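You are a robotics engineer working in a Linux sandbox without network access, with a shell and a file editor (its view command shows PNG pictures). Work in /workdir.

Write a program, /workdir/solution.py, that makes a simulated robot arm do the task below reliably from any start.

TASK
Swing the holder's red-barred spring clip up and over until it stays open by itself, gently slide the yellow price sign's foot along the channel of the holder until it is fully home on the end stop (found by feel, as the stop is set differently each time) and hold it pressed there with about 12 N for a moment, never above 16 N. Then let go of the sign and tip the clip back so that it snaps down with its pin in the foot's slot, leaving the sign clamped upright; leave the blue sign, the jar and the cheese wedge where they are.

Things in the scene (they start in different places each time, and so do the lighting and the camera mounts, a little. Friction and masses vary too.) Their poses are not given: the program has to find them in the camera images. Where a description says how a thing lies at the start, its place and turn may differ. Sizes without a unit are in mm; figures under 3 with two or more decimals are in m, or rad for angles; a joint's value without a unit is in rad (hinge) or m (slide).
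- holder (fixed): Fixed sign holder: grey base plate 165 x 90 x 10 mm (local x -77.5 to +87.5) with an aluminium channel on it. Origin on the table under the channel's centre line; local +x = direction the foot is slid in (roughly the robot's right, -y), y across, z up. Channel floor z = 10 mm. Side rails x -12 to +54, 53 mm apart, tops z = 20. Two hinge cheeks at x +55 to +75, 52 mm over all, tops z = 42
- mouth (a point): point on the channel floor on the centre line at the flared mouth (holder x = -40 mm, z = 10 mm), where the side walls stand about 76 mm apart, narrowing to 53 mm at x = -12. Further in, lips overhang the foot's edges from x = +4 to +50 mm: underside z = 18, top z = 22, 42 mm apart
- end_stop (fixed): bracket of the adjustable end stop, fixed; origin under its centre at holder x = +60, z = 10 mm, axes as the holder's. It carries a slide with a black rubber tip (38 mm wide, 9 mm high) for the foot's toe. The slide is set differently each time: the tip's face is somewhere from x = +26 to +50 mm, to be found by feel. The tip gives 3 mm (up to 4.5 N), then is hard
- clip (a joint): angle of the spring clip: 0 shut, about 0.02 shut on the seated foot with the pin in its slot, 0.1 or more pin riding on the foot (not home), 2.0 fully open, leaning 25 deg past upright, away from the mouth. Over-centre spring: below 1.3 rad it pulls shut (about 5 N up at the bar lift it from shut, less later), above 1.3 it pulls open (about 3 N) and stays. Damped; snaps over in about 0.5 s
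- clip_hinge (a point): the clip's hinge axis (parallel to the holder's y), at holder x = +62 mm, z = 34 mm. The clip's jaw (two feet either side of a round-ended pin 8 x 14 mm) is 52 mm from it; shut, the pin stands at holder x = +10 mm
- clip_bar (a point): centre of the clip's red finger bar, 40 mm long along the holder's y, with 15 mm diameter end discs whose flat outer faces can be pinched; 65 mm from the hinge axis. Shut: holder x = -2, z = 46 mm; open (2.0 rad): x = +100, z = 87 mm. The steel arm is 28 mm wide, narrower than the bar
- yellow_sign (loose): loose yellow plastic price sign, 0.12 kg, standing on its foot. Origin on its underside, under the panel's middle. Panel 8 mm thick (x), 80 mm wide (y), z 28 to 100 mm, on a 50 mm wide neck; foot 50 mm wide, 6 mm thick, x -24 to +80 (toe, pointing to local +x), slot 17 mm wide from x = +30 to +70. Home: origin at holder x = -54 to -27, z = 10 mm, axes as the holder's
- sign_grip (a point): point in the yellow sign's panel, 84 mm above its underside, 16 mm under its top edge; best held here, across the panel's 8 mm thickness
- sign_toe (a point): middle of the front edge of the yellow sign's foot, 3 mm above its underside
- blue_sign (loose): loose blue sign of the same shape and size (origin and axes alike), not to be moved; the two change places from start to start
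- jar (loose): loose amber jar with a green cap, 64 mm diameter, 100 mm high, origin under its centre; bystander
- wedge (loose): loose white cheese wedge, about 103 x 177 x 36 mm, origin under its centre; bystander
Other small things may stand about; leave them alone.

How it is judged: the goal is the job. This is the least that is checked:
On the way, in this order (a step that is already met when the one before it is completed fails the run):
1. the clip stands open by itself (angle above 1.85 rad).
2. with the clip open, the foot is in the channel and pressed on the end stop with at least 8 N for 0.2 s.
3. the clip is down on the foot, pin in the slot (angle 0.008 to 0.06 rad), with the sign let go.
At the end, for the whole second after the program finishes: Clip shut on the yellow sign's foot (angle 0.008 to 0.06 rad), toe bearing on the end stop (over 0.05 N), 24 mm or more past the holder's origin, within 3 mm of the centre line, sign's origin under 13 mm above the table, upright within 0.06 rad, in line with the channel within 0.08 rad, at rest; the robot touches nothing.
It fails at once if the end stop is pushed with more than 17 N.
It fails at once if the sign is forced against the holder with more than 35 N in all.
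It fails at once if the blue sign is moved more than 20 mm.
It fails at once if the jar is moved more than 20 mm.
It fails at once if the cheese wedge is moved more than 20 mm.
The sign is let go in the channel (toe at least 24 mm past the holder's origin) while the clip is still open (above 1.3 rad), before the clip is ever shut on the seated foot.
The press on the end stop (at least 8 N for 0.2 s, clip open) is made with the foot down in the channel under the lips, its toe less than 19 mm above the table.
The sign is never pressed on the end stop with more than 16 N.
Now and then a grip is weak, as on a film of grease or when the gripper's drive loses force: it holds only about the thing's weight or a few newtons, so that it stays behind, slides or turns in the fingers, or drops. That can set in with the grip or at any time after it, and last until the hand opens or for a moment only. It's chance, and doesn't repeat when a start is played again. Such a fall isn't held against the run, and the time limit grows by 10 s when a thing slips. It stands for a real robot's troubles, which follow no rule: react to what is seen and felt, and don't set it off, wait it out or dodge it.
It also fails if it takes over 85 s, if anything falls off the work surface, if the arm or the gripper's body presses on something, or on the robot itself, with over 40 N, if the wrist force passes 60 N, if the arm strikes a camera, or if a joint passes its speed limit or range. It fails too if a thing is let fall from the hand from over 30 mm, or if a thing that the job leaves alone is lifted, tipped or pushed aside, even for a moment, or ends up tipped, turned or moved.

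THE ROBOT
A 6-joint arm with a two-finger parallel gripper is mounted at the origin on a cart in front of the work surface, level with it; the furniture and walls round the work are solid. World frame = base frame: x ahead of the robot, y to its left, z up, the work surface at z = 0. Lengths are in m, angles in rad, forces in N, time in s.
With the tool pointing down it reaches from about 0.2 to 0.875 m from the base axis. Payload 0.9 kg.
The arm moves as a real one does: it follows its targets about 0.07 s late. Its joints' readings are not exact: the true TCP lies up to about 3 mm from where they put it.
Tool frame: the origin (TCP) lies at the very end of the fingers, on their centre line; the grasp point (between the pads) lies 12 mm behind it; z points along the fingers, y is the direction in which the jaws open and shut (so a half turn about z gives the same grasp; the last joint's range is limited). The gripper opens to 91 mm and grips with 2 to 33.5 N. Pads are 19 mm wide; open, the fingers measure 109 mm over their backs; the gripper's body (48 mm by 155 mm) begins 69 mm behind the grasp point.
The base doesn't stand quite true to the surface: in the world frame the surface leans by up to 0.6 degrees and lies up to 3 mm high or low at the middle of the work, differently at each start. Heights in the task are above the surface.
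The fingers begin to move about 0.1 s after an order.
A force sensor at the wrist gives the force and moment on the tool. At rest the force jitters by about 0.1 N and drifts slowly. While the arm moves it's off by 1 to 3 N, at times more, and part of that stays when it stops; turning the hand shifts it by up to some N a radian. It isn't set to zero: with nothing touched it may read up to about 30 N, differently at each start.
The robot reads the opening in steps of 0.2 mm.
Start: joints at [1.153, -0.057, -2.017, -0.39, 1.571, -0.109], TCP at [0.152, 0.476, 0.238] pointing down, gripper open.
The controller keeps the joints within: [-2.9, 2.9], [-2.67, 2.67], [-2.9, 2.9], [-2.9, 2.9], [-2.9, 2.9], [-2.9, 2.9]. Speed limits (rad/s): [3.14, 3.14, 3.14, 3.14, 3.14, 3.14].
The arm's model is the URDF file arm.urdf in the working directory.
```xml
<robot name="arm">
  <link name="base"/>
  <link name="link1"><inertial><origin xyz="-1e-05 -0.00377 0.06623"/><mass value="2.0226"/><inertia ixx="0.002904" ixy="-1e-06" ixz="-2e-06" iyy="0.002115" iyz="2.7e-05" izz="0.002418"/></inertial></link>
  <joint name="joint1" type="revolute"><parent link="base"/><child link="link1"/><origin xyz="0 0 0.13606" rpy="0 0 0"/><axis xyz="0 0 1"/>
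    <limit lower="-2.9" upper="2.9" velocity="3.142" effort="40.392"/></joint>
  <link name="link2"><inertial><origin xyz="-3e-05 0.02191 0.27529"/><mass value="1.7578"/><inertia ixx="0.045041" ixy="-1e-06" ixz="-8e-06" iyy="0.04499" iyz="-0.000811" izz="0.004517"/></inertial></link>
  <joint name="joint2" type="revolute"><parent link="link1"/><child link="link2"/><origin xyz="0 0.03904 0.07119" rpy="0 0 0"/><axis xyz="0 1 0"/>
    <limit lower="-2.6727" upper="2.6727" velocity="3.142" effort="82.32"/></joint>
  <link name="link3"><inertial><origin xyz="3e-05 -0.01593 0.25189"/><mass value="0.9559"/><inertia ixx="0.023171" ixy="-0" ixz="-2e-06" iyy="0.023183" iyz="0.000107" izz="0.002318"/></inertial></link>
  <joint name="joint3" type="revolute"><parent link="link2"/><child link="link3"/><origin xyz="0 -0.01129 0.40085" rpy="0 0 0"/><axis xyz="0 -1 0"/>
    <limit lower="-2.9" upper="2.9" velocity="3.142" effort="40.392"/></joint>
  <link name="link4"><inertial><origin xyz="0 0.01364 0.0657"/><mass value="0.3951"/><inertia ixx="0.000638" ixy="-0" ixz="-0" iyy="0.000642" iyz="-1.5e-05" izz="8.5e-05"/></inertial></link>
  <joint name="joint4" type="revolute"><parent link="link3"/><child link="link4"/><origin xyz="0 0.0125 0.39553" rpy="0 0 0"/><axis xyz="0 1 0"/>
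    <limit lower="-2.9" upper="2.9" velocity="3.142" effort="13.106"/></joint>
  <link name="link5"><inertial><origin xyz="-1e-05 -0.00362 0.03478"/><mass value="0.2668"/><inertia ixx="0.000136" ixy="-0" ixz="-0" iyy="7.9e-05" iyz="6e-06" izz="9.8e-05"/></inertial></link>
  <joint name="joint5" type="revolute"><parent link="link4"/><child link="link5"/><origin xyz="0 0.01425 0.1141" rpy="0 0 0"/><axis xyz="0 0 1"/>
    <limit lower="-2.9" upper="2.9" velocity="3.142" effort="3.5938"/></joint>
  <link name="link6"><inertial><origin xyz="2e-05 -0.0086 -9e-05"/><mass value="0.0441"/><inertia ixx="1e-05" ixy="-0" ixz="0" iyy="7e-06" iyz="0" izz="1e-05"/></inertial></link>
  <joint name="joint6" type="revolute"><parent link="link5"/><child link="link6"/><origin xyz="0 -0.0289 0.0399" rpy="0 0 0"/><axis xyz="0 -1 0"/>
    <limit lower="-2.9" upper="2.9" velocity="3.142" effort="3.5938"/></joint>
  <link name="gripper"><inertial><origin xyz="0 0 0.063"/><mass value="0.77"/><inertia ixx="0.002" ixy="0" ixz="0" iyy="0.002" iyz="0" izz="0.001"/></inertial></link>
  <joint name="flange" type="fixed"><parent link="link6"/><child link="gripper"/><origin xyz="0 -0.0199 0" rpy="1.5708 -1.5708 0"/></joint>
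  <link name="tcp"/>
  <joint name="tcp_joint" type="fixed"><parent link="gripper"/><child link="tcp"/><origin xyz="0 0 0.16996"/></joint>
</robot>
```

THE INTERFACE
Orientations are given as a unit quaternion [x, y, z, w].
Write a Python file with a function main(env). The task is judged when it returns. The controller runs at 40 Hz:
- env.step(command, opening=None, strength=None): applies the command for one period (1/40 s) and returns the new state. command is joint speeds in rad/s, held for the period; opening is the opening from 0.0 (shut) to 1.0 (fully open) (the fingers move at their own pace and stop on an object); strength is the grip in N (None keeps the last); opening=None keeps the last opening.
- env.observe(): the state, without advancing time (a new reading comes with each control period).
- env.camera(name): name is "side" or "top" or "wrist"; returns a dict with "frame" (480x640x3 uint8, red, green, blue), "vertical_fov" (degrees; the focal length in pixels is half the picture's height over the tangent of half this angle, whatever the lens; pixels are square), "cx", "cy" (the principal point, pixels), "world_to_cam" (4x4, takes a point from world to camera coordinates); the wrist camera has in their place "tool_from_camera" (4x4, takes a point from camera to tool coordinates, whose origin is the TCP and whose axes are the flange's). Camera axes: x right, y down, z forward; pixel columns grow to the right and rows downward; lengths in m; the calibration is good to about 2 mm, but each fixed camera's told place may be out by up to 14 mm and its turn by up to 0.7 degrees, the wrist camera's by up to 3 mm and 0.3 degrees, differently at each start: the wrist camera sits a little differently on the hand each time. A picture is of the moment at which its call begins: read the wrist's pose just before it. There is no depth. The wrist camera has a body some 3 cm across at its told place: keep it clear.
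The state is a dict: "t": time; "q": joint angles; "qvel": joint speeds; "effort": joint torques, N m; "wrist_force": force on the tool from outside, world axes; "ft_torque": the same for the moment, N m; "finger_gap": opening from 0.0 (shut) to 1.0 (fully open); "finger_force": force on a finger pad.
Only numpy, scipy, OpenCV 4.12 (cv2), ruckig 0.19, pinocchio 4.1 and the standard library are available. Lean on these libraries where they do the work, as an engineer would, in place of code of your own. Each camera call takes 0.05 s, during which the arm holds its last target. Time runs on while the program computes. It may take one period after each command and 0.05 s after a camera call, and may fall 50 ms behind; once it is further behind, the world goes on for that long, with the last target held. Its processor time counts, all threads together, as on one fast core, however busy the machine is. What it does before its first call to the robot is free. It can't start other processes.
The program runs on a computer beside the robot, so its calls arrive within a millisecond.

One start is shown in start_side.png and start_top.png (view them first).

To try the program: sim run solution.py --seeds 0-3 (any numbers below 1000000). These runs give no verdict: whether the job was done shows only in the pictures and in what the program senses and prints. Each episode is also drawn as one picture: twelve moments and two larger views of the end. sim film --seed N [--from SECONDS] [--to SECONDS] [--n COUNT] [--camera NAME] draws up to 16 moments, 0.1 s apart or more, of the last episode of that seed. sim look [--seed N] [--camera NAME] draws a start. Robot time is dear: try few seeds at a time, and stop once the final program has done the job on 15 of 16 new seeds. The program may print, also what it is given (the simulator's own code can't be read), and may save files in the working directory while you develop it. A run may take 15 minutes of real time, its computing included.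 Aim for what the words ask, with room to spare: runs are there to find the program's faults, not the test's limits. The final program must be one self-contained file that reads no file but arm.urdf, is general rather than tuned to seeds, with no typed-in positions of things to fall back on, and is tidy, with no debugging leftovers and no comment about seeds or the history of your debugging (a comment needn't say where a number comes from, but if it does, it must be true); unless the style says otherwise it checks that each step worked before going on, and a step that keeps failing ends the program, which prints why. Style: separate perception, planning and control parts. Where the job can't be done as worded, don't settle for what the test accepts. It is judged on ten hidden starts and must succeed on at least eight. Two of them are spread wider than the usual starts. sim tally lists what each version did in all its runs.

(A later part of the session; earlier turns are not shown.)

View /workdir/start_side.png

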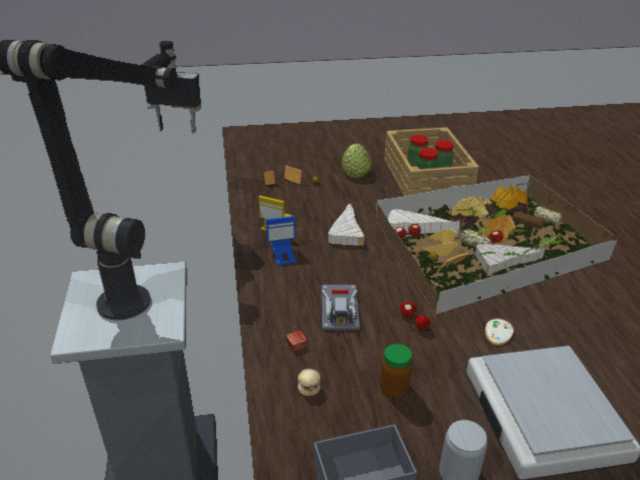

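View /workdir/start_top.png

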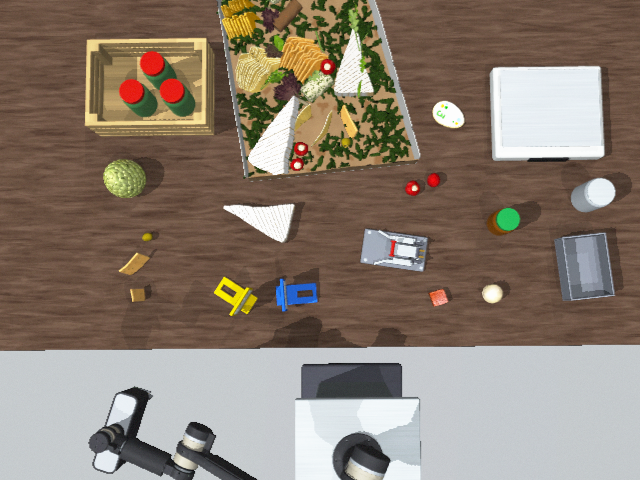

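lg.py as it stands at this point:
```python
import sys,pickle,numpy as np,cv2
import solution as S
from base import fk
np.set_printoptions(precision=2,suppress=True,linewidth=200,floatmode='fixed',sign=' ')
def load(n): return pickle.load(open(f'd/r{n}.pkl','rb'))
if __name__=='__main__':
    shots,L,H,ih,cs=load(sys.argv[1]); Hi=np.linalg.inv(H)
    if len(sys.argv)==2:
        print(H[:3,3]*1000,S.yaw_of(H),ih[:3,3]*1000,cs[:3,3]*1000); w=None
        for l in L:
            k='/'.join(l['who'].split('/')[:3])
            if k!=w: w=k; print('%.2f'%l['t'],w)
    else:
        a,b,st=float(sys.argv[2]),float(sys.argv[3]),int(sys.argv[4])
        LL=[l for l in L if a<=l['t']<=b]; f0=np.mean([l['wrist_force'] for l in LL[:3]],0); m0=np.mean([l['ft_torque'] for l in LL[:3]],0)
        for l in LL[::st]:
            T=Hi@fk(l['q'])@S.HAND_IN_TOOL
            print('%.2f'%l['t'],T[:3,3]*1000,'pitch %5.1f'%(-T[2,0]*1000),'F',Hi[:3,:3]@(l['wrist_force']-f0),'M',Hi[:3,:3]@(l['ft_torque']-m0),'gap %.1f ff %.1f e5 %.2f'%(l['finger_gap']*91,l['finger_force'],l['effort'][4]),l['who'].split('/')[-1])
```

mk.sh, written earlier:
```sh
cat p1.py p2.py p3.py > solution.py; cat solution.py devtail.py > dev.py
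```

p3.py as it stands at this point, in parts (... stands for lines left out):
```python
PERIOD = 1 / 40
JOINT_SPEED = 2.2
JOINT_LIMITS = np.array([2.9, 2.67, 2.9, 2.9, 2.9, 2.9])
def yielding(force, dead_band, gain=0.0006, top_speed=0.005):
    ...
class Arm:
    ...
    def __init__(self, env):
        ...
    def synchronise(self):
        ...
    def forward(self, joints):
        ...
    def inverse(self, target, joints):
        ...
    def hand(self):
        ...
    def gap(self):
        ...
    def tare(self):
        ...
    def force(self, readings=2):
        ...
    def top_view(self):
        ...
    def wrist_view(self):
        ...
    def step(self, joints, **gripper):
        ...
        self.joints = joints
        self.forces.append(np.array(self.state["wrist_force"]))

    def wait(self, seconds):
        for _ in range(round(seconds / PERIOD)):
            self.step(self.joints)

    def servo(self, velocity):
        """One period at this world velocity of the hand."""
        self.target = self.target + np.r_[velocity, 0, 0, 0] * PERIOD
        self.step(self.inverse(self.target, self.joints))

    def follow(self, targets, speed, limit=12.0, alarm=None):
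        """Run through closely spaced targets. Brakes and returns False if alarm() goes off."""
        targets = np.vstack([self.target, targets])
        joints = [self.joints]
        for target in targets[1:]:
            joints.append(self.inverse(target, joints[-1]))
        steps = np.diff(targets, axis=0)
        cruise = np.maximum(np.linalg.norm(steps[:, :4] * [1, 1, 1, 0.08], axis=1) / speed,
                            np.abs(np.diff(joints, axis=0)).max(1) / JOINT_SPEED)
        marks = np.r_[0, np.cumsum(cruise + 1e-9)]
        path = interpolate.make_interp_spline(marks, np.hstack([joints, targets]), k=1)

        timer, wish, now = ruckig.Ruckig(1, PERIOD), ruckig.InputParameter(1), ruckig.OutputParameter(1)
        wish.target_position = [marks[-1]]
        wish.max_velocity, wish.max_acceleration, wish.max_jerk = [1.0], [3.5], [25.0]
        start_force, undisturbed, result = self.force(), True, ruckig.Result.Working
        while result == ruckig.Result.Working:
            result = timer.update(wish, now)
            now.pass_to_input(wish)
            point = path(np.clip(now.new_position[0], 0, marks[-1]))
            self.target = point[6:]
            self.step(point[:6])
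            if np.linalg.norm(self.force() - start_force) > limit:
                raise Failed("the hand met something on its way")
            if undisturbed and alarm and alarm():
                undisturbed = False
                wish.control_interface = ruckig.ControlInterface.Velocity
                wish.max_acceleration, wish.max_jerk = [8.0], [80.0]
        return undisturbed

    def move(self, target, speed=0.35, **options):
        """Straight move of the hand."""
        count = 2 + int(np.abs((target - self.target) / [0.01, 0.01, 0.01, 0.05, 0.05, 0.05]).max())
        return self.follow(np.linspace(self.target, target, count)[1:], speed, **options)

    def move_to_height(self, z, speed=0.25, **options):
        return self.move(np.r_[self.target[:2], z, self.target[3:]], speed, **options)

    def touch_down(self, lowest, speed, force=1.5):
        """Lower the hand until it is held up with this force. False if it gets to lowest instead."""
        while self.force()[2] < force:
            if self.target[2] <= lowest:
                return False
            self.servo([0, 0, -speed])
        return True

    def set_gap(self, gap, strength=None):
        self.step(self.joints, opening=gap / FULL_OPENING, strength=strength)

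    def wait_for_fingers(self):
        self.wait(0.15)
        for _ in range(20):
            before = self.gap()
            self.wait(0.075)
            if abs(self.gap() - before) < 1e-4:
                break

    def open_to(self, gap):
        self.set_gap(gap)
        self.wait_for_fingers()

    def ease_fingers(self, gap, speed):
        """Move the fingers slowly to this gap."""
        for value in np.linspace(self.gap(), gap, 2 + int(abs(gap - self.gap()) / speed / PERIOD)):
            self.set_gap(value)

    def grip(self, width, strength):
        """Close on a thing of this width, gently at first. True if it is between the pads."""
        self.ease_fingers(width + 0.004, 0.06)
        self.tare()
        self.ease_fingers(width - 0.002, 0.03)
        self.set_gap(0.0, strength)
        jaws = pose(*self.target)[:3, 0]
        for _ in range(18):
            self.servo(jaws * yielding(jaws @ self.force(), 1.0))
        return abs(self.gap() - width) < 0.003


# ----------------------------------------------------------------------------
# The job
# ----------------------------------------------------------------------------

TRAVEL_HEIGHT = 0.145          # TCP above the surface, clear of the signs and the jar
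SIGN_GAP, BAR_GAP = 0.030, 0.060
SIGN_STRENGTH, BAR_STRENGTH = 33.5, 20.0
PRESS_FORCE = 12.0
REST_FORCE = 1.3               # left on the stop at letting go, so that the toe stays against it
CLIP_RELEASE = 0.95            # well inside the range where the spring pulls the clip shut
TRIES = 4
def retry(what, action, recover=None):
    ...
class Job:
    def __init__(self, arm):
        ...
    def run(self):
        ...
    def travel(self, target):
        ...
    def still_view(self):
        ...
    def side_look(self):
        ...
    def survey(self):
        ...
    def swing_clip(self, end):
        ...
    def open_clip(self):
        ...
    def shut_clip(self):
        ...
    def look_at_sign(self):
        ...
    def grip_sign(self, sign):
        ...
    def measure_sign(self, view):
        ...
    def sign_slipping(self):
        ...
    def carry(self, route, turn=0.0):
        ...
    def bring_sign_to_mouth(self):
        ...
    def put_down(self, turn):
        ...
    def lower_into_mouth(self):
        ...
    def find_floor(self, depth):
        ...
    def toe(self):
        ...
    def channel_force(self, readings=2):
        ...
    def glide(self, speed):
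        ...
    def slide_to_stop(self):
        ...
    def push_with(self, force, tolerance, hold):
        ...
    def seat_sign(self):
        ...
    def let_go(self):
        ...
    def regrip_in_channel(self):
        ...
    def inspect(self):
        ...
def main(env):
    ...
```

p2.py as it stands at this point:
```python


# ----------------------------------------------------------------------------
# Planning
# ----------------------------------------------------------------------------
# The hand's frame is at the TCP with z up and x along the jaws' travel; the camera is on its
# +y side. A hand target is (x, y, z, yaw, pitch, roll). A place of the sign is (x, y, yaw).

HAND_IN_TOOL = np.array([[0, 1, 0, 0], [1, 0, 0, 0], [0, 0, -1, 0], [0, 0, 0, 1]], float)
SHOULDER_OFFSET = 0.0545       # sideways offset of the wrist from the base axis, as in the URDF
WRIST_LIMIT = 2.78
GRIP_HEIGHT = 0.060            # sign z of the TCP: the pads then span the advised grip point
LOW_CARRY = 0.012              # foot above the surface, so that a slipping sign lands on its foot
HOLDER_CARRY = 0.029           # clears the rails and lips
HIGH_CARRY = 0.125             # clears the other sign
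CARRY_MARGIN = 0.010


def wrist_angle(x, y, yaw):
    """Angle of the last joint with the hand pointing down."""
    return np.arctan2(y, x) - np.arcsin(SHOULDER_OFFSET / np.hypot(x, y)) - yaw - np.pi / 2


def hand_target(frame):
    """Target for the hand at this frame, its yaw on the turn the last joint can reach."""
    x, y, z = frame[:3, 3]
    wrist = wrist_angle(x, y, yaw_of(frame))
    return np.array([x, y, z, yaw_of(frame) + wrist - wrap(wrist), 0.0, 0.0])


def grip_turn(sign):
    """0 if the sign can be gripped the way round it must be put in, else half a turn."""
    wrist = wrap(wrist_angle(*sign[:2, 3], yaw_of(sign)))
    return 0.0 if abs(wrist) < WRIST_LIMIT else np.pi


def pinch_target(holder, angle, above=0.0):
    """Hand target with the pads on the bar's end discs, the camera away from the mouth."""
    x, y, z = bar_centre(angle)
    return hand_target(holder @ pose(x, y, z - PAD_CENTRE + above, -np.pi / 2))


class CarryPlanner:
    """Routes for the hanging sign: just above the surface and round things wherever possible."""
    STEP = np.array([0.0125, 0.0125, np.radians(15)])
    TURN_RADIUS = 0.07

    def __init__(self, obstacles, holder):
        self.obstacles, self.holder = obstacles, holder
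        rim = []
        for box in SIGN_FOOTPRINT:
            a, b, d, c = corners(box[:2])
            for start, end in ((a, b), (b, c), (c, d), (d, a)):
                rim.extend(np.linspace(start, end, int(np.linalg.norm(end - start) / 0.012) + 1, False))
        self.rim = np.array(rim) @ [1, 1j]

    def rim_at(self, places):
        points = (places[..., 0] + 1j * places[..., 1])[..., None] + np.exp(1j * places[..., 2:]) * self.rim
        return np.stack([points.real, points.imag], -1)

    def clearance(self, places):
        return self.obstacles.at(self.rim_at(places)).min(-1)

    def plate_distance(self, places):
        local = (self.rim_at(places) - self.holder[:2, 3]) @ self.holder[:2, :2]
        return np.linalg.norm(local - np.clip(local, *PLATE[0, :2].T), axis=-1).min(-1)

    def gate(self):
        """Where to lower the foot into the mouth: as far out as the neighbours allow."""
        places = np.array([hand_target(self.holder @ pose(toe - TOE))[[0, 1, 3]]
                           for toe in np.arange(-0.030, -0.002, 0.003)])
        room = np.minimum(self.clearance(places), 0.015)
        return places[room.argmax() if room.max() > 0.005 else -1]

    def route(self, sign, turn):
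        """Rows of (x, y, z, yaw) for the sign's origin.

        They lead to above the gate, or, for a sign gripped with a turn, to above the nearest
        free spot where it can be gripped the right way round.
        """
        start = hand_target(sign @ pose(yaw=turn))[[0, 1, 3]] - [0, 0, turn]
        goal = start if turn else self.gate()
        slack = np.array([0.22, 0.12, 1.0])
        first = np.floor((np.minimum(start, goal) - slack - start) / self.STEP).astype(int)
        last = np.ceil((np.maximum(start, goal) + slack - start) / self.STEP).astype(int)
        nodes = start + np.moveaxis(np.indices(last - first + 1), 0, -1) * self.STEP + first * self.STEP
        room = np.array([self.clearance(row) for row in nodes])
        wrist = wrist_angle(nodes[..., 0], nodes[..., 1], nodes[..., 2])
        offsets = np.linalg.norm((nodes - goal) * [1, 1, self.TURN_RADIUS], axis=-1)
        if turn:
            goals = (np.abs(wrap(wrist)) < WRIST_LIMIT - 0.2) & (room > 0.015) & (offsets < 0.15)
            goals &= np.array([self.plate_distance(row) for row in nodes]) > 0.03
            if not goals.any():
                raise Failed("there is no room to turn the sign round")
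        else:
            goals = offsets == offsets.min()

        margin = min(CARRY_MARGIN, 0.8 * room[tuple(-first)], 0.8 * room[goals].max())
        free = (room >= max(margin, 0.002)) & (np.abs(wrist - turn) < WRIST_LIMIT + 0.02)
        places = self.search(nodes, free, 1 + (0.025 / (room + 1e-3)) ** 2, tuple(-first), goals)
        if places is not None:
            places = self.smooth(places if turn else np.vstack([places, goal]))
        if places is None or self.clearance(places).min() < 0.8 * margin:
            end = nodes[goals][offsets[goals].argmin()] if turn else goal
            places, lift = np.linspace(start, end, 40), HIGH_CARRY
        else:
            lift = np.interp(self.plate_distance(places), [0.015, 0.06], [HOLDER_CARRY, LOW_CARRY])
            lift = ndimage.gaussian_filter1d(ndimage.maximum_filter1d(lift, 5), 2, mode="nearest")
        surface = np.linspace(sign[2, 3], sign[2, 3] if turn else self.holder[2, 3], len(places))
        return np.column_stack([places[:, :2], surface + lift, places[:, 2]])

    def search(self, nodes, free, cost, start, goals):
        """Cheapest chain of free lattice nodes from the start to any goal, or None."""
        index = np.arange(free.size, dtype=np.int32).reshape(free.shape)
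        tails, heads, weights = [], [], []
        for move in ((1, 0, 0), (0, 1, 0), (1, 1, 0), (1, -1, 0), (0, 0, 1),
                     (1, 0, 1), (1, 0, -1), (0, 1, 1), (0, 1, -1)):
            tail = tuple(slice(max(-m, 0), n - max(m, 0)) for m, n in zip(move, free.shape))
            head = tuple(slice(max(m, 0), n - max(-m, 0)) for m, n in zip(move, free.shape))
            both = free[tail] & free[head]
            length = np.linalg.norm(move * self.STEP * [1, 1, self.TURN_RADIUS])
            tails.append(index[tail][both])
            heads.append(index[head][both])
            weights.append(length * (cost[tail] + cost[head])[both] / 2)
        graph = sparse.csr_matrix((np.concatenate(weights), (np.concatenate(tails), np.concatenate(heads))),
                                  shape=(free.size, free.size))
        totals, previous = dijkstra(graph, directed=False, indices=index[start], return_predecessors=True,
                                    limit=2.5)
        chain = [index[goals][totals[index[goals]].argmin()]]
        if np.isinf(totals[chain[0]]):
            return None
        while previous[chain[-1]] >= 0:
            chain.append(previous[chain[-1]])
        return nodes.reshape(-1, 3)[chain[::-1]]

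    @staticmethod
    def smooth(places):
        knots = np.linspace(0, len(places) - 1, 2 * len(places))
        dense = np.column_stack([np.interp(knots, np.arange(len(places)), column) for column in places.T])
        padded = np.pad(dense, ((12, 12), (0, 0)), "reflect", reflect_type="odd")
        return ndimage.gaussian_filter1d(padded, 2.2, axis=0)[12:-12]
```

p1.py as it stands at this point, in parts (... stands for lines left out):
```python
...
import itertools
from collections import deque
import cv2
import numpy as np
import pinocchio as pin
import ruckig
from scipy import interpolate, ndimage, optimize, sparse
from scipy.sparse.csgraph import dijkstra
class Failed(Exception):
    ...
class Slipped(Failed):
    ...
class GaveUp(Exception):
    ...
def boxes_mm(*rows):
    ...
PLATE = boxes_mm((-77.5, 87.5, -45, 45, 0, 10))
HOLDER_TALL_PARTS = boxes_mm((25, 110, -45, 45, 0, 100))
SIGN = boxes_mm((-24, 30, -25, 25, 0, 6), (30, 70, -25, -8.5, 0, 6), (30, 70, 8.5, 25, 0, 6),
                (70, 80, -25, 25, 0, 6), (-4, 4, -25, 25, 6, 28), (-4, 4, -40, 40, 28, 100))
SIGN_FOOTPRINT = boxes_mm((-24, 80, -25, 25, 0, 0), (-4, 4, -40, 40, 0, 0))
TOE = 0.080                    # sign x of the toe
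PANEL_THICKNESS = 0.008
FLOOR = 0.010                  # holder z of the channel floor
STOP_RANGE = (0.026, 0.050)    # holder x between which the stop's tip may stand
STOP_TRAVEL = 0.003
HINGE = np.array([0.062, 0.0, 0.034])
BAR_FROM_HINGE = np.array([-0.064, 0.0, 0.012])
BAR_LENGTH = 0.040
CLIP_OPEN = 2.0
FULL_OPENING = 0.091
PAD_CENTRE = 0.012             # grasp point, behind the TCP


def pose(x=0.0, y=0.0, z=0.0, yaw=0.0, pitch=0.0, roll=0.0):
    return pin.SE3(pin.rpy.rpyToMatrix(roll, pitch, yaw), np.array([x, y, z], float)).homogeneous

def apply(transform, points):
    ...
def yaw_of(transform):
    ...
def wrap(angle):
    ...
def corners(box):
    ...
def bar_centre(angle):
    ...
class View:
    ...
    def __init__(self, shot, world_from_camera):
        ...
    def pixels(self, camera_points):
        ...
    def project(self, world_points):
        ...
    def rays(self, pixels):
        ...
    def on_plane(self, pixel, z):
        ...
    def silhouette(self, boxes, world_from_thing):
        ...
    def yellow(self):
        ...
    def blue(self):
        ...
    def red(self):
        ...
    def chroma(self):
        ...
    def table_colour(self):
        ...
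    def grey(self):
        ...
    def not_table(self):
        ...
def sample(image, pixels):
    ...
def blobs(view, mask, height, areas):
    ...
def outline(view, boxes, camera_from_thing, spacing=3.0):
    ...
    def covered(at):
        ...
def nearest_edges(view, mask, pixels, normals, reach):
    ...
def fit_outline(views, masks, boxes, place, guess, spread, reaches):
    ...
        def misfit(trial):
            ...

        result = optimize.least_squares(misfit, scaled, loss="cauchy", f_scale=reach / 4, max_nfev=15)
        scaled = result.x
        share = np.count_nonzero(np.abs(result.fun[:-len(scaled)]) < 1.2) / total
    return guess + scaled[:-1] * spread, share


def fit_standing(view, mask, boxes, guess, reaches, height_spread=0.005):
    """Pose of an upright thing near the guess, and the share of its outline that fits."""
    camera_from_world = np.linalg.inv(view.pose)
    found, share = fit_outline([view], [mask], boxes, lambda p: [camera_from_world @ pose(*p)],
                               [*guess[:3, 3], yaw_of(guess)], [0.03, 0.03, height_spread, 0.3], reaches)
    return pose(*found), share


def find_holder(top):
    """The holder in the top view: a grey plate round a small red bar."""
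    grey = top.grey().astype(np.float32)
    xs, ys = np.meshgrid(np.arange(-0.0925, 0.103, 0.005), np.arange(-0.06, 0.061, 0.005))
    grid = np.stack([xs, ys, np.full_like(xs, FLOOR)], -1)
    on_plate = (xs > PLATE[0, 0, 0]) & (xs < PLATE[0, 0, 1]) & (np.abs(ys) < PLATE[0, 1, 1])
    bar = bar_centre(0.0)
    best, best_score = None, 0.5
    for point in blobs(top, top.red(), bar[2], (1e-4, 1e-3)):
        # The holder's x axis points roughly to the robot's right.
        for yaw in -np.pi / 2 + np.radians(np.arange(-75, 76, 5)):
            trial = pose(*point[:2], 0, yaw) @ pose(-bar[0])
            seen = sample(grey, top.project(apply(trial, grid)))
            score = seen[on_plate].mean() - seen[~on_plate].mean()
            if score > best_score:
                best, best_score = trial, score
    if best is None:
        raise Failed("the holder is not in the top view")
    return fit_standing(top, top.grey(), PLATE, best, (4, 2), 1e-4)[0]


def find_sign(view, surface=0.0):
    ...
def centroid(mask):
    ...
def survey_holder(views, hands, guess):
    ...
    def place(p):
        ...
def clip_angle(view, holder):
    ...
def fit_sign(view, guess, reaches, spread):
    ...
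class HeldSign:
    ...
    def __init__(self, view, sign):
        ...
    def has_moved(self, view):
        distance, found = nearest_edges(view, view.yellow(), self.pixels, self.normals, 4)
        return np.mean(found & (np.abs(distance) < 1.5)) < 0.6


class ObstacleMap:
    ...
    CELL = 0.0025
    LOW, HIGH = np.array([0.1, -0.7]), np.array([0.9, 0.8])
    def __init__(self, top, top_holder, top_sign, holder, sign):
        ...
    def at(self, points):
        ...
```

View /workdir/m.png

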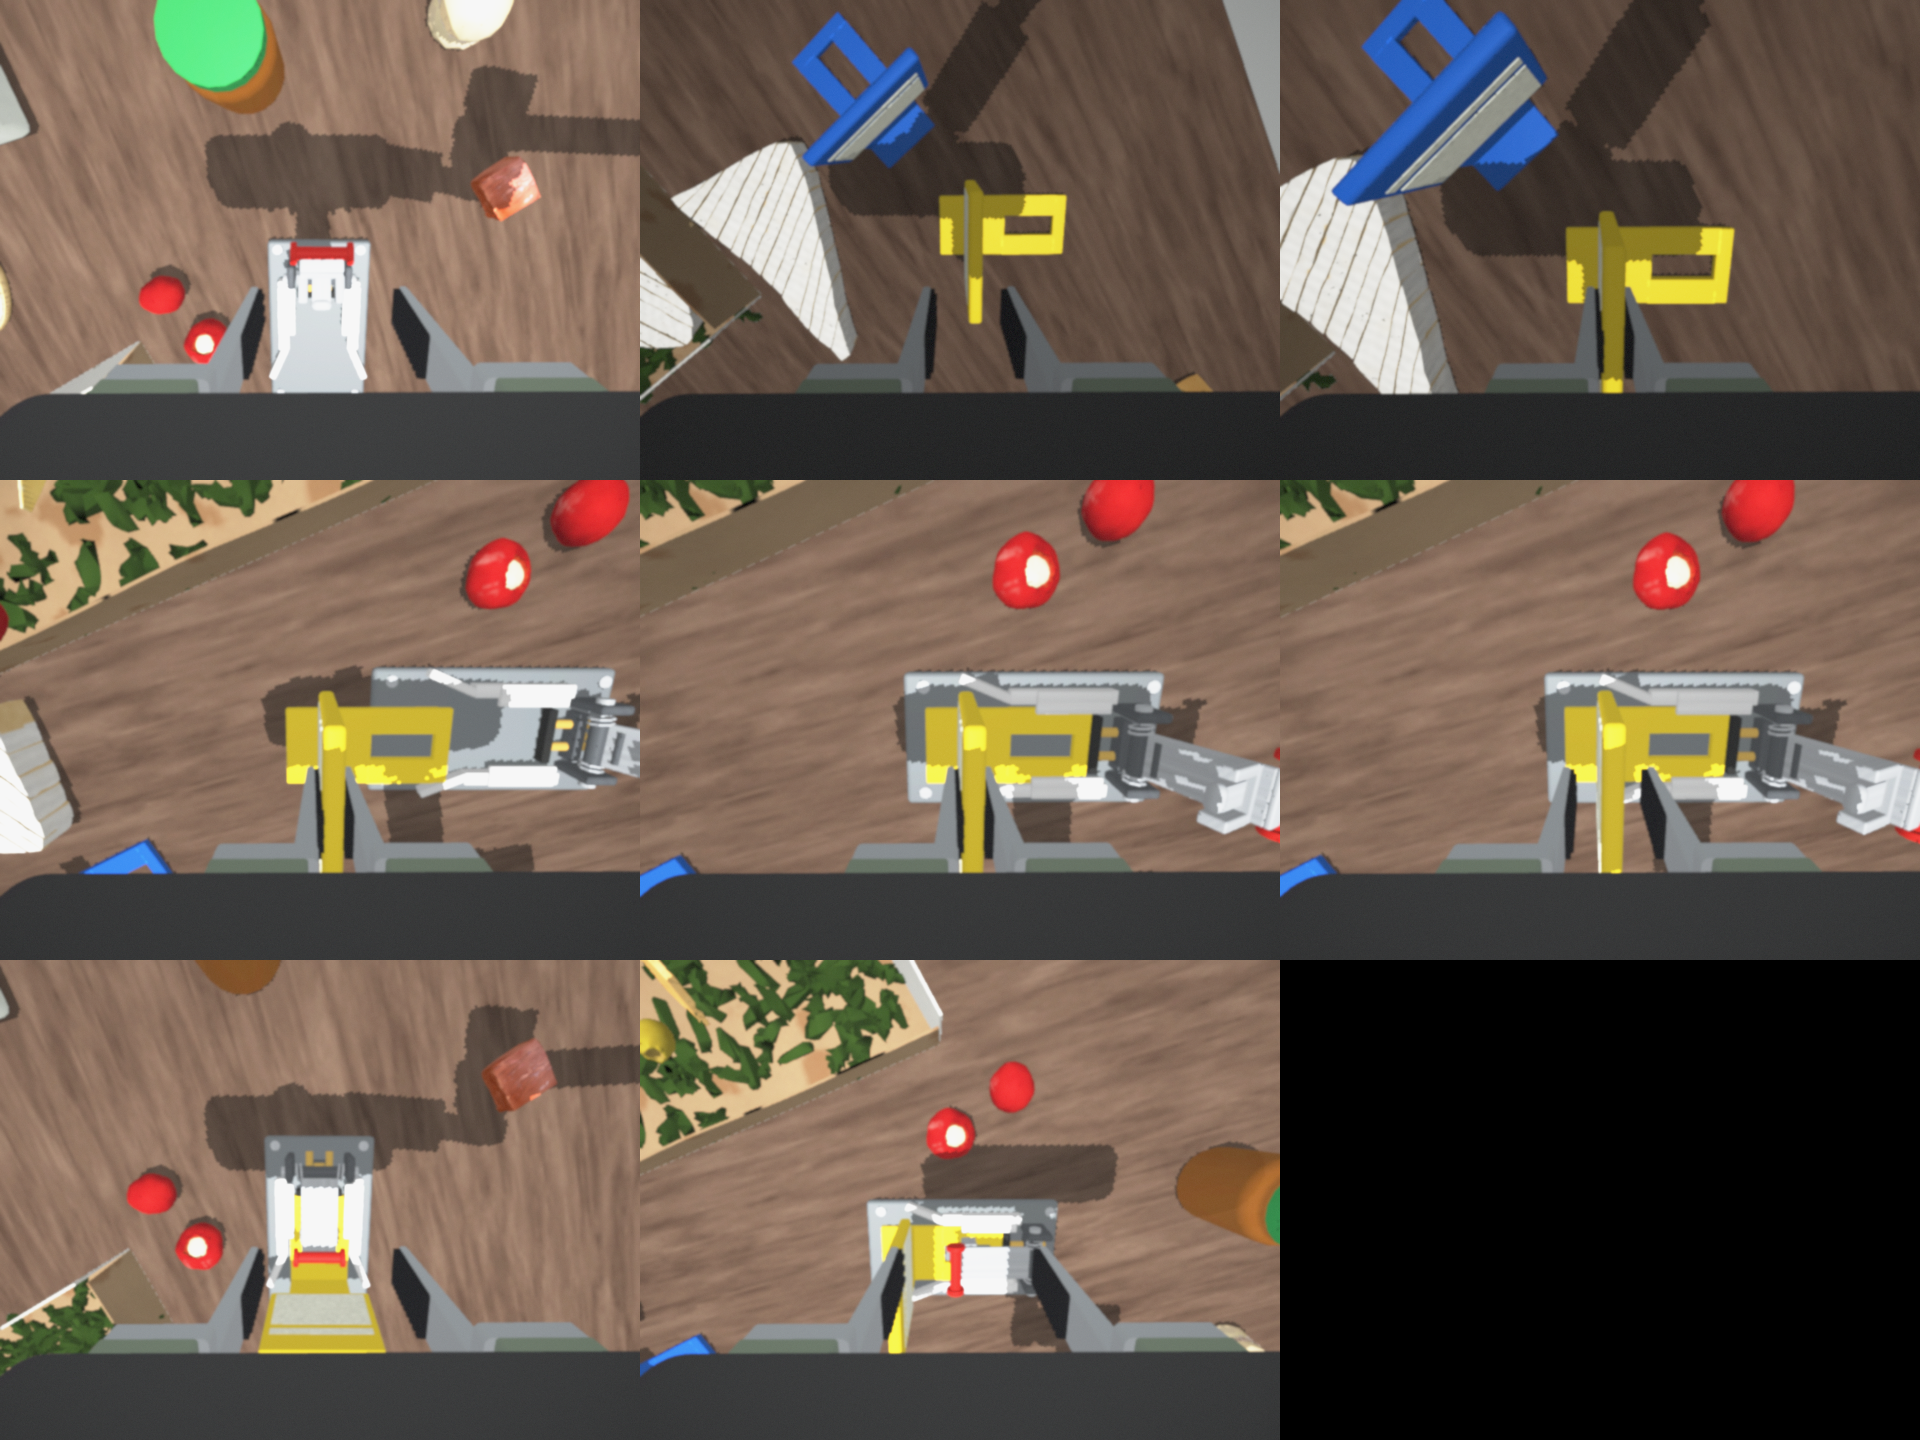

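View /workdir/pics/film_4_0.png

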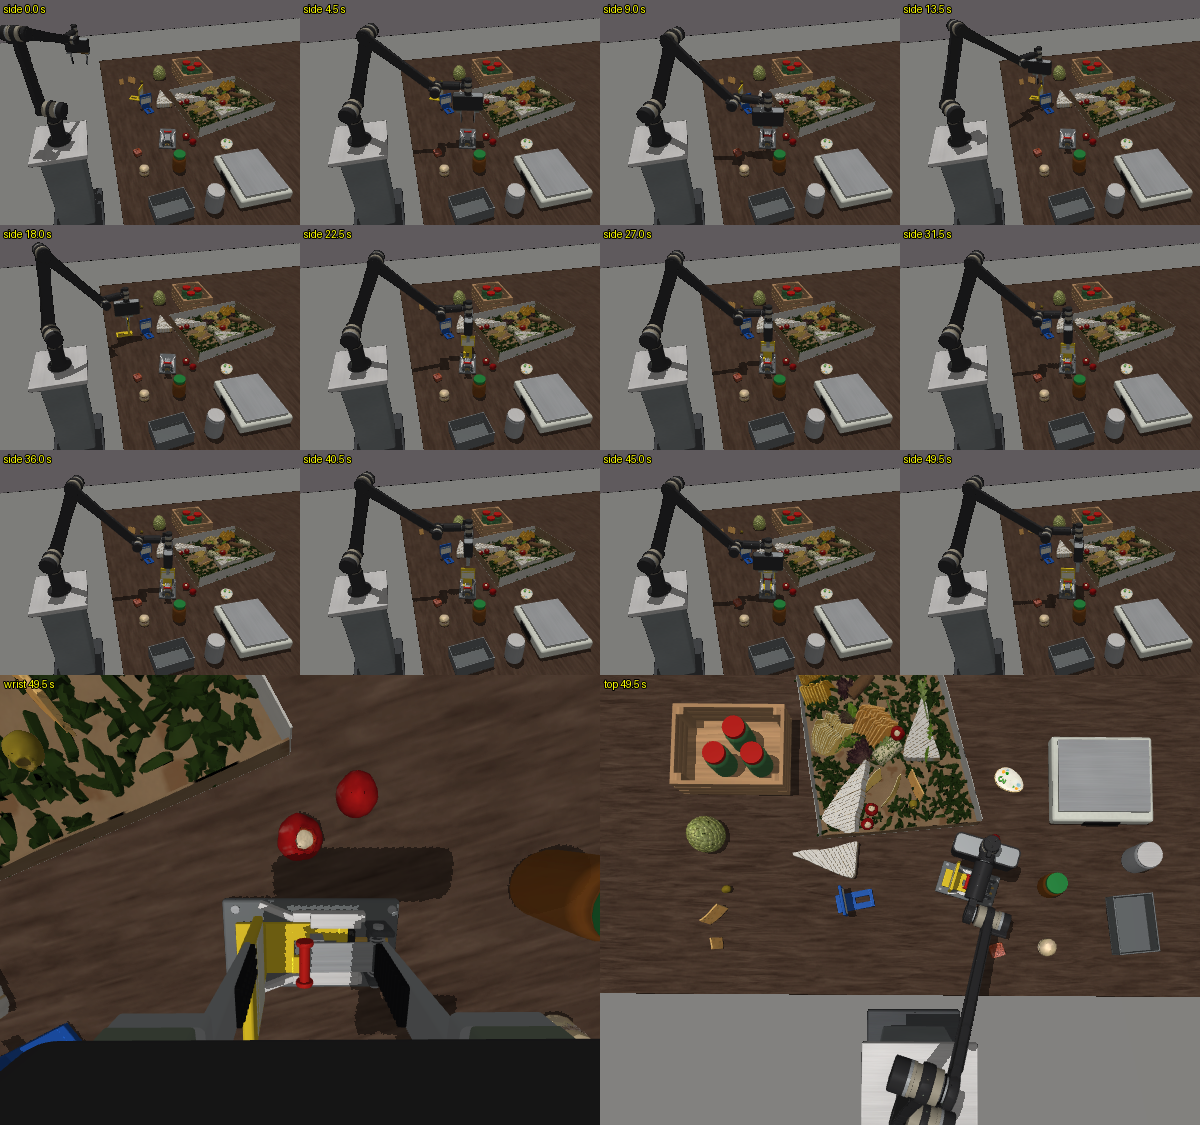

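```bash
cd /workdir; python3 - <<'E'
s=open('p3.py').read()
a=s.index("    def servo(self"); b=s.index("    def follow(")
s=s[:a]+'''    def aim(self, target):
        """One period towards a target close to the last."""
        self.step(self.inverse(target, self.joints))
        self.target = target

    def servo(self, velocity):
        """One period at this world velocity of the hand."""
        self.aim(self.target + np.r_[velocity, 0, 0, 0] * PERIOD)

'''+s[b:]
a=s.index("    def move_to_height("); b=s.index("# ----------------------------------------------------------------------------\n# The job")
s=s[:a]+'''    def move_to_height(self, z, speed=0.25, **options):
        return self.move(at_height(self.target, z), speed, **options)

    def touch_down(self, lowest, speed, force):
        """Lower the hand until it is held up with this force, and leave it resting there lightly.
        False if it gets down to the lowest height instead."""
        while self.force()[2] < force:
            if self.target[2] <= lowest:
                return False
            self.servo([0, 0, -speed])
        self.aim(at_height(self.target, min(self.hand()[2, 3], self.target[2] + 0.003)))
        return True

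    def set_gap(self, gap, strength=None):
        self.step(self.joints, opening=gap / FULL_OPENING, strength=strength)

    def open_to(self, gap):
        self.set_gap(gap)
        for _ in range(40):
            if self.gap() > gap - 0.002:
                return
            self.wait(PERIOD)
        raise Failed("the fingers do not open")

    def ease_fingers(self, gap, speed):
        """Move the fingers slowly to this gap."""
        for value in np.linspace(self.gap(), gap, 2 + int(abs(gap - self.gap()) / speed / PERIOD)):
            self.set_gap(value)

    def grip(self, width, strength):
        """Close gently on a thing of this width, centring on it by feel. True if it is between the pads."""
        self.ease_fingers(width + 0.002, 0.045)
        self.tare()
        self.set_gap(width - 0.002, strength)
        jaws = pose(*self.target)[:3, 0]
        for _ in range(18):
            self.servo(jaws * yielding(jaws @ self.force(), 1.0))
        self.set_gap(0.0)
        return abs(self.gap() - width) < 0.0015


'''+'''# ----------------------------------------------------------------------------
# The job
# ----------------------------------------------------------------------------

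TRAVEL_HEIGHT = 0.145          # TCP above the surface, clear of the signs and the jar
SIGN_GAP, BAR_GAP = 0.030, 0.060
SIGN_STRENGTH, BAR_STRENGTH = 33.5, 20.0
TOE_DOWN = 0.008               # pitch that keeps the toe under the lips although the surface leans
PRESS_FORCE = 12.0
REST_FORCE = 1.3               # left on the stop at letting go, so that the toe stays against it
CLIP_RELEASE = 0.95            # well inside the range where the spring pulls the clip shut
SWING_RATE = 0.9               # mean, rad/s
TRIES = 4


def retry(what, action, recover=None):
    for attempt in range(1, TRIES + 1):
        try:
            if recover and attempt > 1:
                recover()
            return action()
        except Failed as trouble:
            print(f"{what}, try {attempt}: {trouble}")
    raise GaveUp(f"{what} failed {TRIES} times")


class Job:
    """The steps of the job, each with its check."""

    def __init__(self, arm):
        self.arm = arm
        self.top = arm.top_view()
        self.top_holder = find_holder(self.top)
        self.top_sign = fit_standing(self.top, self.top.yellow(), SIGN, find_sign(self.top), (4, 2))[0]
        self.holder = self.top_holder
        self.sign = self.top_sign          # where the sign last stood
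        self.clip = 0.0                    # the clip's angle at rest
        self.shut_reading = 0.0            # what the camera makes of the empty, shut clip
        self.planner = None
        self.in_hand = np.eye(4)           # the sign in the hand's frame
        self.held = None
        self.last_look = 0.0

    def run(self):
        self.survey()
        retry("opening the clip", self.open_clip)
        retry("fetching the sign", self.fetch_sign)
        retry("pressing the sign home", self.seat_sign, self.regrip_in_channel)
        retry("shutting the clip", self.shut_clip)
        self.inspect()

    # Looking

    def travel(self, target):
        """Up, if need be, and across to a target at travel height."""
        if self.arm.target[2] < target[2] - 0.01:
            self.arm.move_to_height(target[2])
        self.arm.move(target, 0.45)

    def still_view(self):
        self.arm.wait(0.25)
        return self.arm.wrist_view()

    def look_at_holder(self, reaches):
        """The holder's pose and the clip's angle, seen at a slant from the side."""
        self.arm.set_gap(FULL_OPENING)
        self.travel(hand_target(self.holder @ pose(0, 0.035, TRAVEL_HEIGHT)))
        view = self.still_view()
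        holder, share = fit_standing(view, view.grey(), PLATE, self.holder, reaches)
        if share < 0.3:
            raise Failed("the holder's plate does not fit the wrist view")
        return view, holder

    def survey(self):
        """Locate the holder, and the camera on the hand, from two views a quarter turn apart."""
        arm = self.arm
        side, self.holder = self.look_at_holder((45, 20, 6, 2))
        side_hand = arm.hand()
        arm.move(pinch_target(self.holder, 0.0, 0.075))
        self.holder, arm.camera_shift = survey_holder([side, self.still_view()], [side_hand, arm.hand()], self.holder)
        arm.set_gap(BAR_GAP)
        arm.wait(0.15)
        arm.synchronise()

    # The clip

    def swing_clip(self, end):
        """Pinch the bar, take it along its arc, let go, and see where the clip comes to rest."""
        arm = self.arm
        pinch = pinch_target(self.holder, self.clip)
        arm.set_gap(BAR_GAP)
        try:
            arm.move(at_height(pinch, arm.target[2]))
            arm.move(pinch, 0.15)
            if not arm.grip(BAR_LENGTH, BAR_STRENGTH):
                raise Failed("the bar is not between the pads")
            self.lead_bar(end, arm.target - pinch)
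        except Failed as trouble:
            print(f"swinging the clip: {trouble}")
        arm.open_to(BAR_GAP)
        arm.move_to_height(self.holder[2, 3] + TRAVEL_HEIGHT)
        angle = clip_angle(self.still_view(), self.holder)
        self.clip = CLIP_OPEN if angle > CLIP_DEAD_CENTRE else 0.0
        return angle

    def lead_bar(self, end, offset):
        """Follow the bar's arc, giving way to forces along the hinge and along the clip's arm."""
        arm = self.arm
        for phase in np.linspace(0, np.pi, round(abs(end - self.clip) / SWING_RATE / PERIOD)):
            angle = self.clip + (end - self.clip) * (1 - np.cos(phase)) / 2
            outward = self.holder[:3, :3] @ (bar_centre(angle) - HINGE) / np.linalg.norm(BAR_FROM_HINGE)
            for axis, dead_band in ((self.holder[:3, 1], 1.0), (outward, 3.0)):
                offset[:3] += axis * yielding(axis @ arm.force(), dead_band) * PERIOD
            arm.aim(pinch_target(self.holder, angle) + offset)
            if abs(arm.gap() - BAR_LENGTH) > 0.004:
                raise Slipped("the bar slipped from the pads")
            if np.linalg.norm(arm.force()) > 25.0:
                raise Failed("the clip will not swing")

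    def open_clip(self):
        angle = self.swing_clip(CLIP_OPEN - 0.12)
        if angle < CLIP_OPEN - 0.15:
            raise Failed(f"the clip stands at {angle:.2f} rad")

    def shut_clip(self):
        angle = self.swing_clip(CLIP_RELEASE)
        if angle > 0.5:
            raise Failed(f"the clip stands at {angle:.2f} rad")

    # Fetching the sign

    def fetch_sign(self):
        """Bring the sign from the table to just above the floor of the channel's mouth."""
        for _ in range(2):
            self.look_at_sign()
            if self.planner is None:
                obstacles = ObstacleMap(self.top, self.top_holder, self.top_sign, self.holder, self.sign)
                self.planner = CarryPlanner(obstacles, self.holder)
            turn = grip_turn(self.sign)
            route = self.planner.route(self.sign, turn)
            grasp = hand_target(self.sign @ pose(z=GRIP_HEIGHT, yaw=turn))
            self.arm.move(at_height(grasp, self.arm.target[2] - 0.02))
            self.arm.move(grasp, 0.12, limit=6.0)
            try:
                self.grip_sign(self.sign)
                self.carry(route, turn)
                if not turn:
                    return self.line_up()
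            except Failed:
                self.return_to_free_spot(route, turn)
                self.put_down(turn)
                raise
            self.put_down(turn)
        raise Failed("the sign still faces the wrong way for the wrist")

    def look_at_sign(self):
        self.arm.set_gap(SIGN_GAP)
        self.travel(hand_target(self.sign @ pose(z=TRAVEL_HEIGHT - 0.005, yaw=grip_turn(self.sign))))
        view = self.still_view()
        sign, share = fit_sign(view, find_sign(view, self.holder[2, 3]), (12, 5, 2),
                               [0.02, 0.02, 0.002, 0.2, 0.005, 0.005])
        if share < 0.5:
            raise Failed("the yellow sign is not standing on its foot")
        self.sign = pose(*sign[:3, 3], yaw_of(sign))

    def grip_sign(self, sign):
        """Close on the panel, and note how the sign sits in the hand."""
        if not self.arm.grip(PANEL_THICKNESS, SIGN_STRENGTH):
            raise Failed("the panel is not between the pads")
        local = np.linalg.inv(self.arm.hand()) @ sign
        self.in_hand = pose(0, *local[1:3, 3], np.pi * round(yaw_of(local) / np.pi))
        view = self.arm.wrist_view()
        self.held = HeldSign(view, self.measure_sign(view))

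    def measure_sign(self, view):
        hand = self.arm.hand()
        sign, share = fit_sign(view, hand @ self.in_hand, (10, 4, 2), [0.002, 0.005, 0.002, 0.02, 0.005, 0.02])
        if share < 0.35:
            raise Slipped("the sign is not where it should be in the hand")
        self.in_hand = np.linalg.inv(hand) @ sign
        return sign

    def grip_feels_loose(self):
        return abs(self.arm.gap() - PANEL_THICKNESS) > 0.0015

    def sign_slipping(self):
        """Feels the grip at every call, and looks at the sign a few times a second."""
        if self.grip_feels_loose():
            return True
        if self.arm.state["t"] - self.last_look < 0.3:
            return False
        self.last_look = self.arm.state["t"]
        return self.held.has_moved(self.arm.wrist_view())

    def carry(self, route, turn):
        targets = route_targets(route, turn)
        if not (self.arm.move(targets[0], 0.1, alarm=self.sign_slipping)
                and self.arm.follow(targets[1:], 0.16, alarm=self.sign_slipping)):
            raise Slipped("the sign moved in the fingers")

    def line_up(self):
        """Lower the foot into the mouth, in line with the channel."""
        arm = self.arm
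        arm.move_to_height(min(arm.target[2], self.holder[2, 3] + HOLDER_CARRY + GRIP_HEIGHT), 0.1, limit=5.0)
        view = self.still_view()
        if self.held.has_moved(view):
            raise Slipped("the sign moved in the fingers")
        along = (np.linalg.inv(self.holder) @ self.measure_sign(view))[0, 3]
        goal = self.channel_target(along, 0.006)
        arm.move(at_height(goal, arm.target[2]), 0.05, limit=5.0)
        arm.move(goal, 0.05, limit=5.0)
        arm.wait(0.2)
        arm.tare()

    def channel_target(self, along, above):
        """Hand target that puts the held sign on the channel's centre line."""
        level = pose(*self.in_hand[:3, 3], yaw_of(self.in_hand))
        target = hand_target(self.holder @ pose(along, 0, FLOOR + above) @ np.linalg.inv(level))
        return target + [0, 0, 0, 0, TOE_DOWN, 0]

    def return_to_free_spot(self, route, turn):
        """If the sign is over the holder or another thing, go back along the route to open table."""
        arm = self.arm
        targets, places = route_targets(route, turn), route[:, [0, 1, 3]]
        here = np.linalg.norm((targets - arm.target) * [1, 1, 0, 0.1, 0, 0], axis=1).argmin()
        off_plate = self.planner.plate_distance(places) > 0.005
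        free = np.flatnonzero((off_plate & (self.planner.clearance(places) > 0.002))[:here + 1])
        spot = free.max(initial=0)
        if spot == here or arm.gap() < PANEL_THICKNESS / 2:
            return
        if not off_plate[here] and arm.target[2] < self.holder[2, 3] + 2 * HOLDER_CARRY + GRIP_HEIGHT:
            self.rest_sign(self.holder[2, 3] + FLOOR)
            arm.ease_fingers(0.02, 0.03)
            arm.grip(PANEL_THICKNESS, SIGN_STRENGTH)
            arm.move_to_height(max(arm.target[2] + HOLDER_CARRY, targets[here, 2]), 0.1)
        way_back = targets[spot:here + 1][::-1]
        way_back[:, 2] = arm.target[2]
        arm.move(way_back[0], 0.1)
        arm.follow(way_back[1:], 0.12)

    def rest_sign(self, surface):
        """Lower the hand until the sign, however it now sits in the fingers, bears on something."""
        self.arm.wait(0.2)
        self.arm.tare()
        self.arm.touch_down(surface + GRIP_HEIGHT - 0.003, 0.025, 2.5)

    def put_down(self, turn):
        arm = self.arm
        self.rest_sign(self.sign[2, 3] - 0.004)
        arm.ease_fingers(0.014, 0.02)
        arm.open_to(SIGN_GAP)
        self.sign = pose(*arm.target[:2], self.sign[2, 3], arm.target[3] - turn)

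    # Seating the sign

    def seat_sign(self):
        if not self.arm.touch_down(self.channel_target(0.0, -0.007)[2], 0.007, 1.5):
            raise Slipped("the foot does not bear on the channel floor")
        self.slide_to_stop()
        self.press()
        self.let_go()

    def toe(self):
        """Holder x of the held sign's toe."""
        return apply(np.linalg.inv(self.holder) @ self.arm.hand() @ self.in_hand, [TOE, 0, 0.003])[0]

    def resistance(self, readings=2):
        """Force against the sliding."""
        return -self.holder[:3, 0] @ self.arm.force(readings)

    def glide(self, speed):
        """One period along the channel, giving way to its walls and floor."""
        _, side, up = self.holder[:3, :3].T @ self.arm.force()
        self.arm.servo(self.holder[:3, :3] @ [speed, yielding(side, 1.2), yielding(up, 2.0)])
        if speed > 0 and self.grip_feels_loose():
            raise Slipped("the fingers are being forced open")

    def slide_to_stop(self):
        """Slide up to the stop's range, zero the force there, and feel on slowly for the stop."""
        if self.toe() < STOP_RANGE[0] - 0.007:
            while self.toe() < STOP_RANGE[0] - 0.007:
                self.glide(0.02)
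                if self.resistance() > 5.0:
                    raise Failed("the foot catches in the channel")
            self.arm.wait(0.3)
            self.arm.zero -= self.holder[:3, 0] * self.resistance(6)
        while self.resistance() < 2.5:
            self.glide(0.008)
            if self.toe() > STOP_RANGE[1] + STOP_TRAVEL + 0.005:
                raise Slipped("the end stop cannot be felt")

    def press(self):
        """Bring the force on the stop to its value and keep it there for a moment."""
        start, held = self.toe(), 0.0
        for _ in range(round(6.0 / PERIOD)):
            error = PRESS_FORCE - self.resistance()
            self.glide(np.clip(0.0018 * error, -0.01, 0.006))
            held = held + PERIOD if abs(error) < 1.0 else 0.0
            if held >= 0.7:
                return
            if self.toe() - start > 0.009:
                break
        raise Slipped("the sign gives way before the force is reached")

    def ease_off(self, force):
        """Back away until no more than this force is left on the stop."""
        for _ in range(round(4.0 / PERIOD)):
            excess = self.resistance(3) - force
            if excess < 0:
                return
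            self.glide(-np.clip(0.002 * excess, 0.0015, 0.012))

    def let_go(self):
        """Open slowly, so that the stop's spring cannot throw the sign back, and check that it stayed."""
        arm = self.arm
        self.ease_off(REST_FORCE)
        before = self.measure_sign(arm.wrist_view())
        arm.ease_fingers(0.011, 0.004)
        arm.open_to(SIGN_GAP)
        self.sign = self.standing_in_channel(arm.wrist_view(), before)
        shift = (np.linalg.inv(before) @ self.sign)[0, 3]
        print("release", shift, np.linalg.inv(self.holder) @ self.sign @ [TOE, 0, 0, 1])
        if abs(shift) > 0.0025:
            raise Failed(f"the sign moved {1000 * shift:.1f} mm as it was let go")
        arm.move_to_height(self.holder[2, 3] + TRAVEL_HEIGHT)

    def standing_in_channel(self, view, guess):
        sign, share = fit_sign(view, guess, (10, 4, 2), [0.005, 0.003, 0.0005, 0.02, 0.02, 0.02])
        print("share", share)
        if share < 0.25 or sign[2, 2] < np.cos(0.06):
            raise Failed("the sign does not stand upright in the channel")
        return sign

    def regrip_in_channel(self):
        """Let the sign settle on the channel floor and take it afresh, clear of the stop."""
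        arm = self.arm
        self.ease_off(0.7)
        arm.ease_fingers(0.014, 0.015)
        arm.open_to(SIGN_GAP)
        along = (np.linalg.inv(self.holder) @ arm.hand())[0, 3]
        self.in_hand = pose(z=-GRIP_HEIGHT)
        arm.move(self.channel_target(along - 0.003, 0.0), 0.05)
        self.grip_sign(self.holder @ pose(along, 0, FLOOR))

    # The result

    def inspect(self):
        view, holder = self.look_at_holder((8, 4, 2))
        angle = clip_angle(view, holder)
        sign = np.linalg.inv(holder) @ self.standing_in_channel(view, self.sign)
        print("final", angle, sign @ [TOE, 0, 0, 1])


def main(env):
    try:
        Job(Arm(env)).run()
    except (Failed, GaveUp) as reason:
        print(f"stopped: {reason}")
'''
open('p3.py','w').write(s)
s=open('p2.py').read()
s=s.replace('''def grip_turn(''','''def at_height(target, z):
    return np.r_[target[:2], z, target[3:]]


def route_targets(route, turn):
    """Hand targets that take the held sign along a route."""
    return np.column_stack([route + [0, 0, GRIP_HEIGHT, turn], np.zeros((len(route), 2))])


def grip_turn(''')
open('p2.py','w').write(s)
s=open('p1.py').read()
s=s.replace("CLIP_OPEN = 2.0\n","CLIP_OPEN, CLIP_DEAD_CENTRE = 2.0, 1.3\n")
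s=s.replace("reaches, height_spread=0.005):","reaches):").replace("[0.03, 0.03, height_spread, 0.3]","[0.03, 0.03, 1e-5, 0.3]").replace("(4, 2), 1e-4)","(4, 2))").replace("near the guess, and the share of its outline","near the guess and at its height, and the share of its outline")
s=s.replace("< 1.5)) < 0.6","< 1.5)) < 0.7")
open('p1.py','w').write(s)
E
sh mk.sh; sed -i 's/,1e-4)/)/' t4.py
cat > t5.py <<'E'
from lg import *
shots,L,H,ih,cs=load(1)
def view(c): return S.View(c,fk(c['q'])@S.HAND_IN_TOOL@cs@S.HAND_IN_TOOL@c['tool_from_camera'])
v=view(shots[5]); hand=fk(shots[5]['q'])@S.HAND_IN_TOOL
h=S.HeldSign(v,hand@ih); print(len(h.pixels))
def share(h,v):
    d,f=S.nearest_edges(v,v.yellow(),h.pixels,h.normals,4); return round(np.mean(f&(np.abs(d)<1.5)),2)
print([share(h,view(s)) for s in shots[6:26]])
for name,T in [('z2',S.pose(z=-.002)),('z4',S.pose(z=-.004)),('z8',S.pose(z=-.008)),('y1',S.pose(y=.001)),('y2',S.pose(y=.002)),('y5',S.pose(y=.005)),('roll.03',S.pose(z=.08)@S.pose(roll=.03)@S.pose(z=-.08))]:
    g=S.HeldSign.__new__(S.HeldSign); _,g.pixels,g.normals=S.outline(v,S.SIGN,np.linalg.inv(v.pose)@hand@ih@T); print(name,share(g,v))
# seed 37 route
import pickle
sh,_=pickle.load(open('d/p1.pkl','rb'))
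c=dict(sh[0],frame=cv2.imread('tops/37.png')[...,::-1].copy()); v=S.View(c,np.linalg.inv(c['world_to_cam']))
Hh=S.find_holder(v);Y=S.fit_standing(v,v.yellow(),S.SIGN,S.find_sign(v),(4,2))[0]
P=S.CarryPlanner(S.ObstacleMap(v,Hh,Y,Hh,Y),Hh); o=P.search
def srch(*a):
    r=o(*a); print(None if r is None else np.c_[r,P.clearance(r)*1000]); print(None if r is None else P.clearance(P.smooth(r))*1000); return r
P.search=srch; P.route(Y,0)
E
python3 t5.py
```

```text
244
[np.float64(1.0), np.float64(0.99), np.float64(1.0), np.float64(0.99), np.float64(0.99), np.float64(1.0), np.float64(1.0), np.float64(1.0), np.float64(1.0), np.float64(1.0), np.float64(0.98), np.float64(0.99), np.float64(0.98), np.float64(0.98), np.float64(0.99), np.float64(0.98), np.float64(0.98), np.float64(0.99), np.float64(0.81), np.float64(0.51)]
z2 0.51
z4 0.36
z8 0.13
y1 0.52
y2 0.31
y5 0.28
roll.03 0.3
None
None
```

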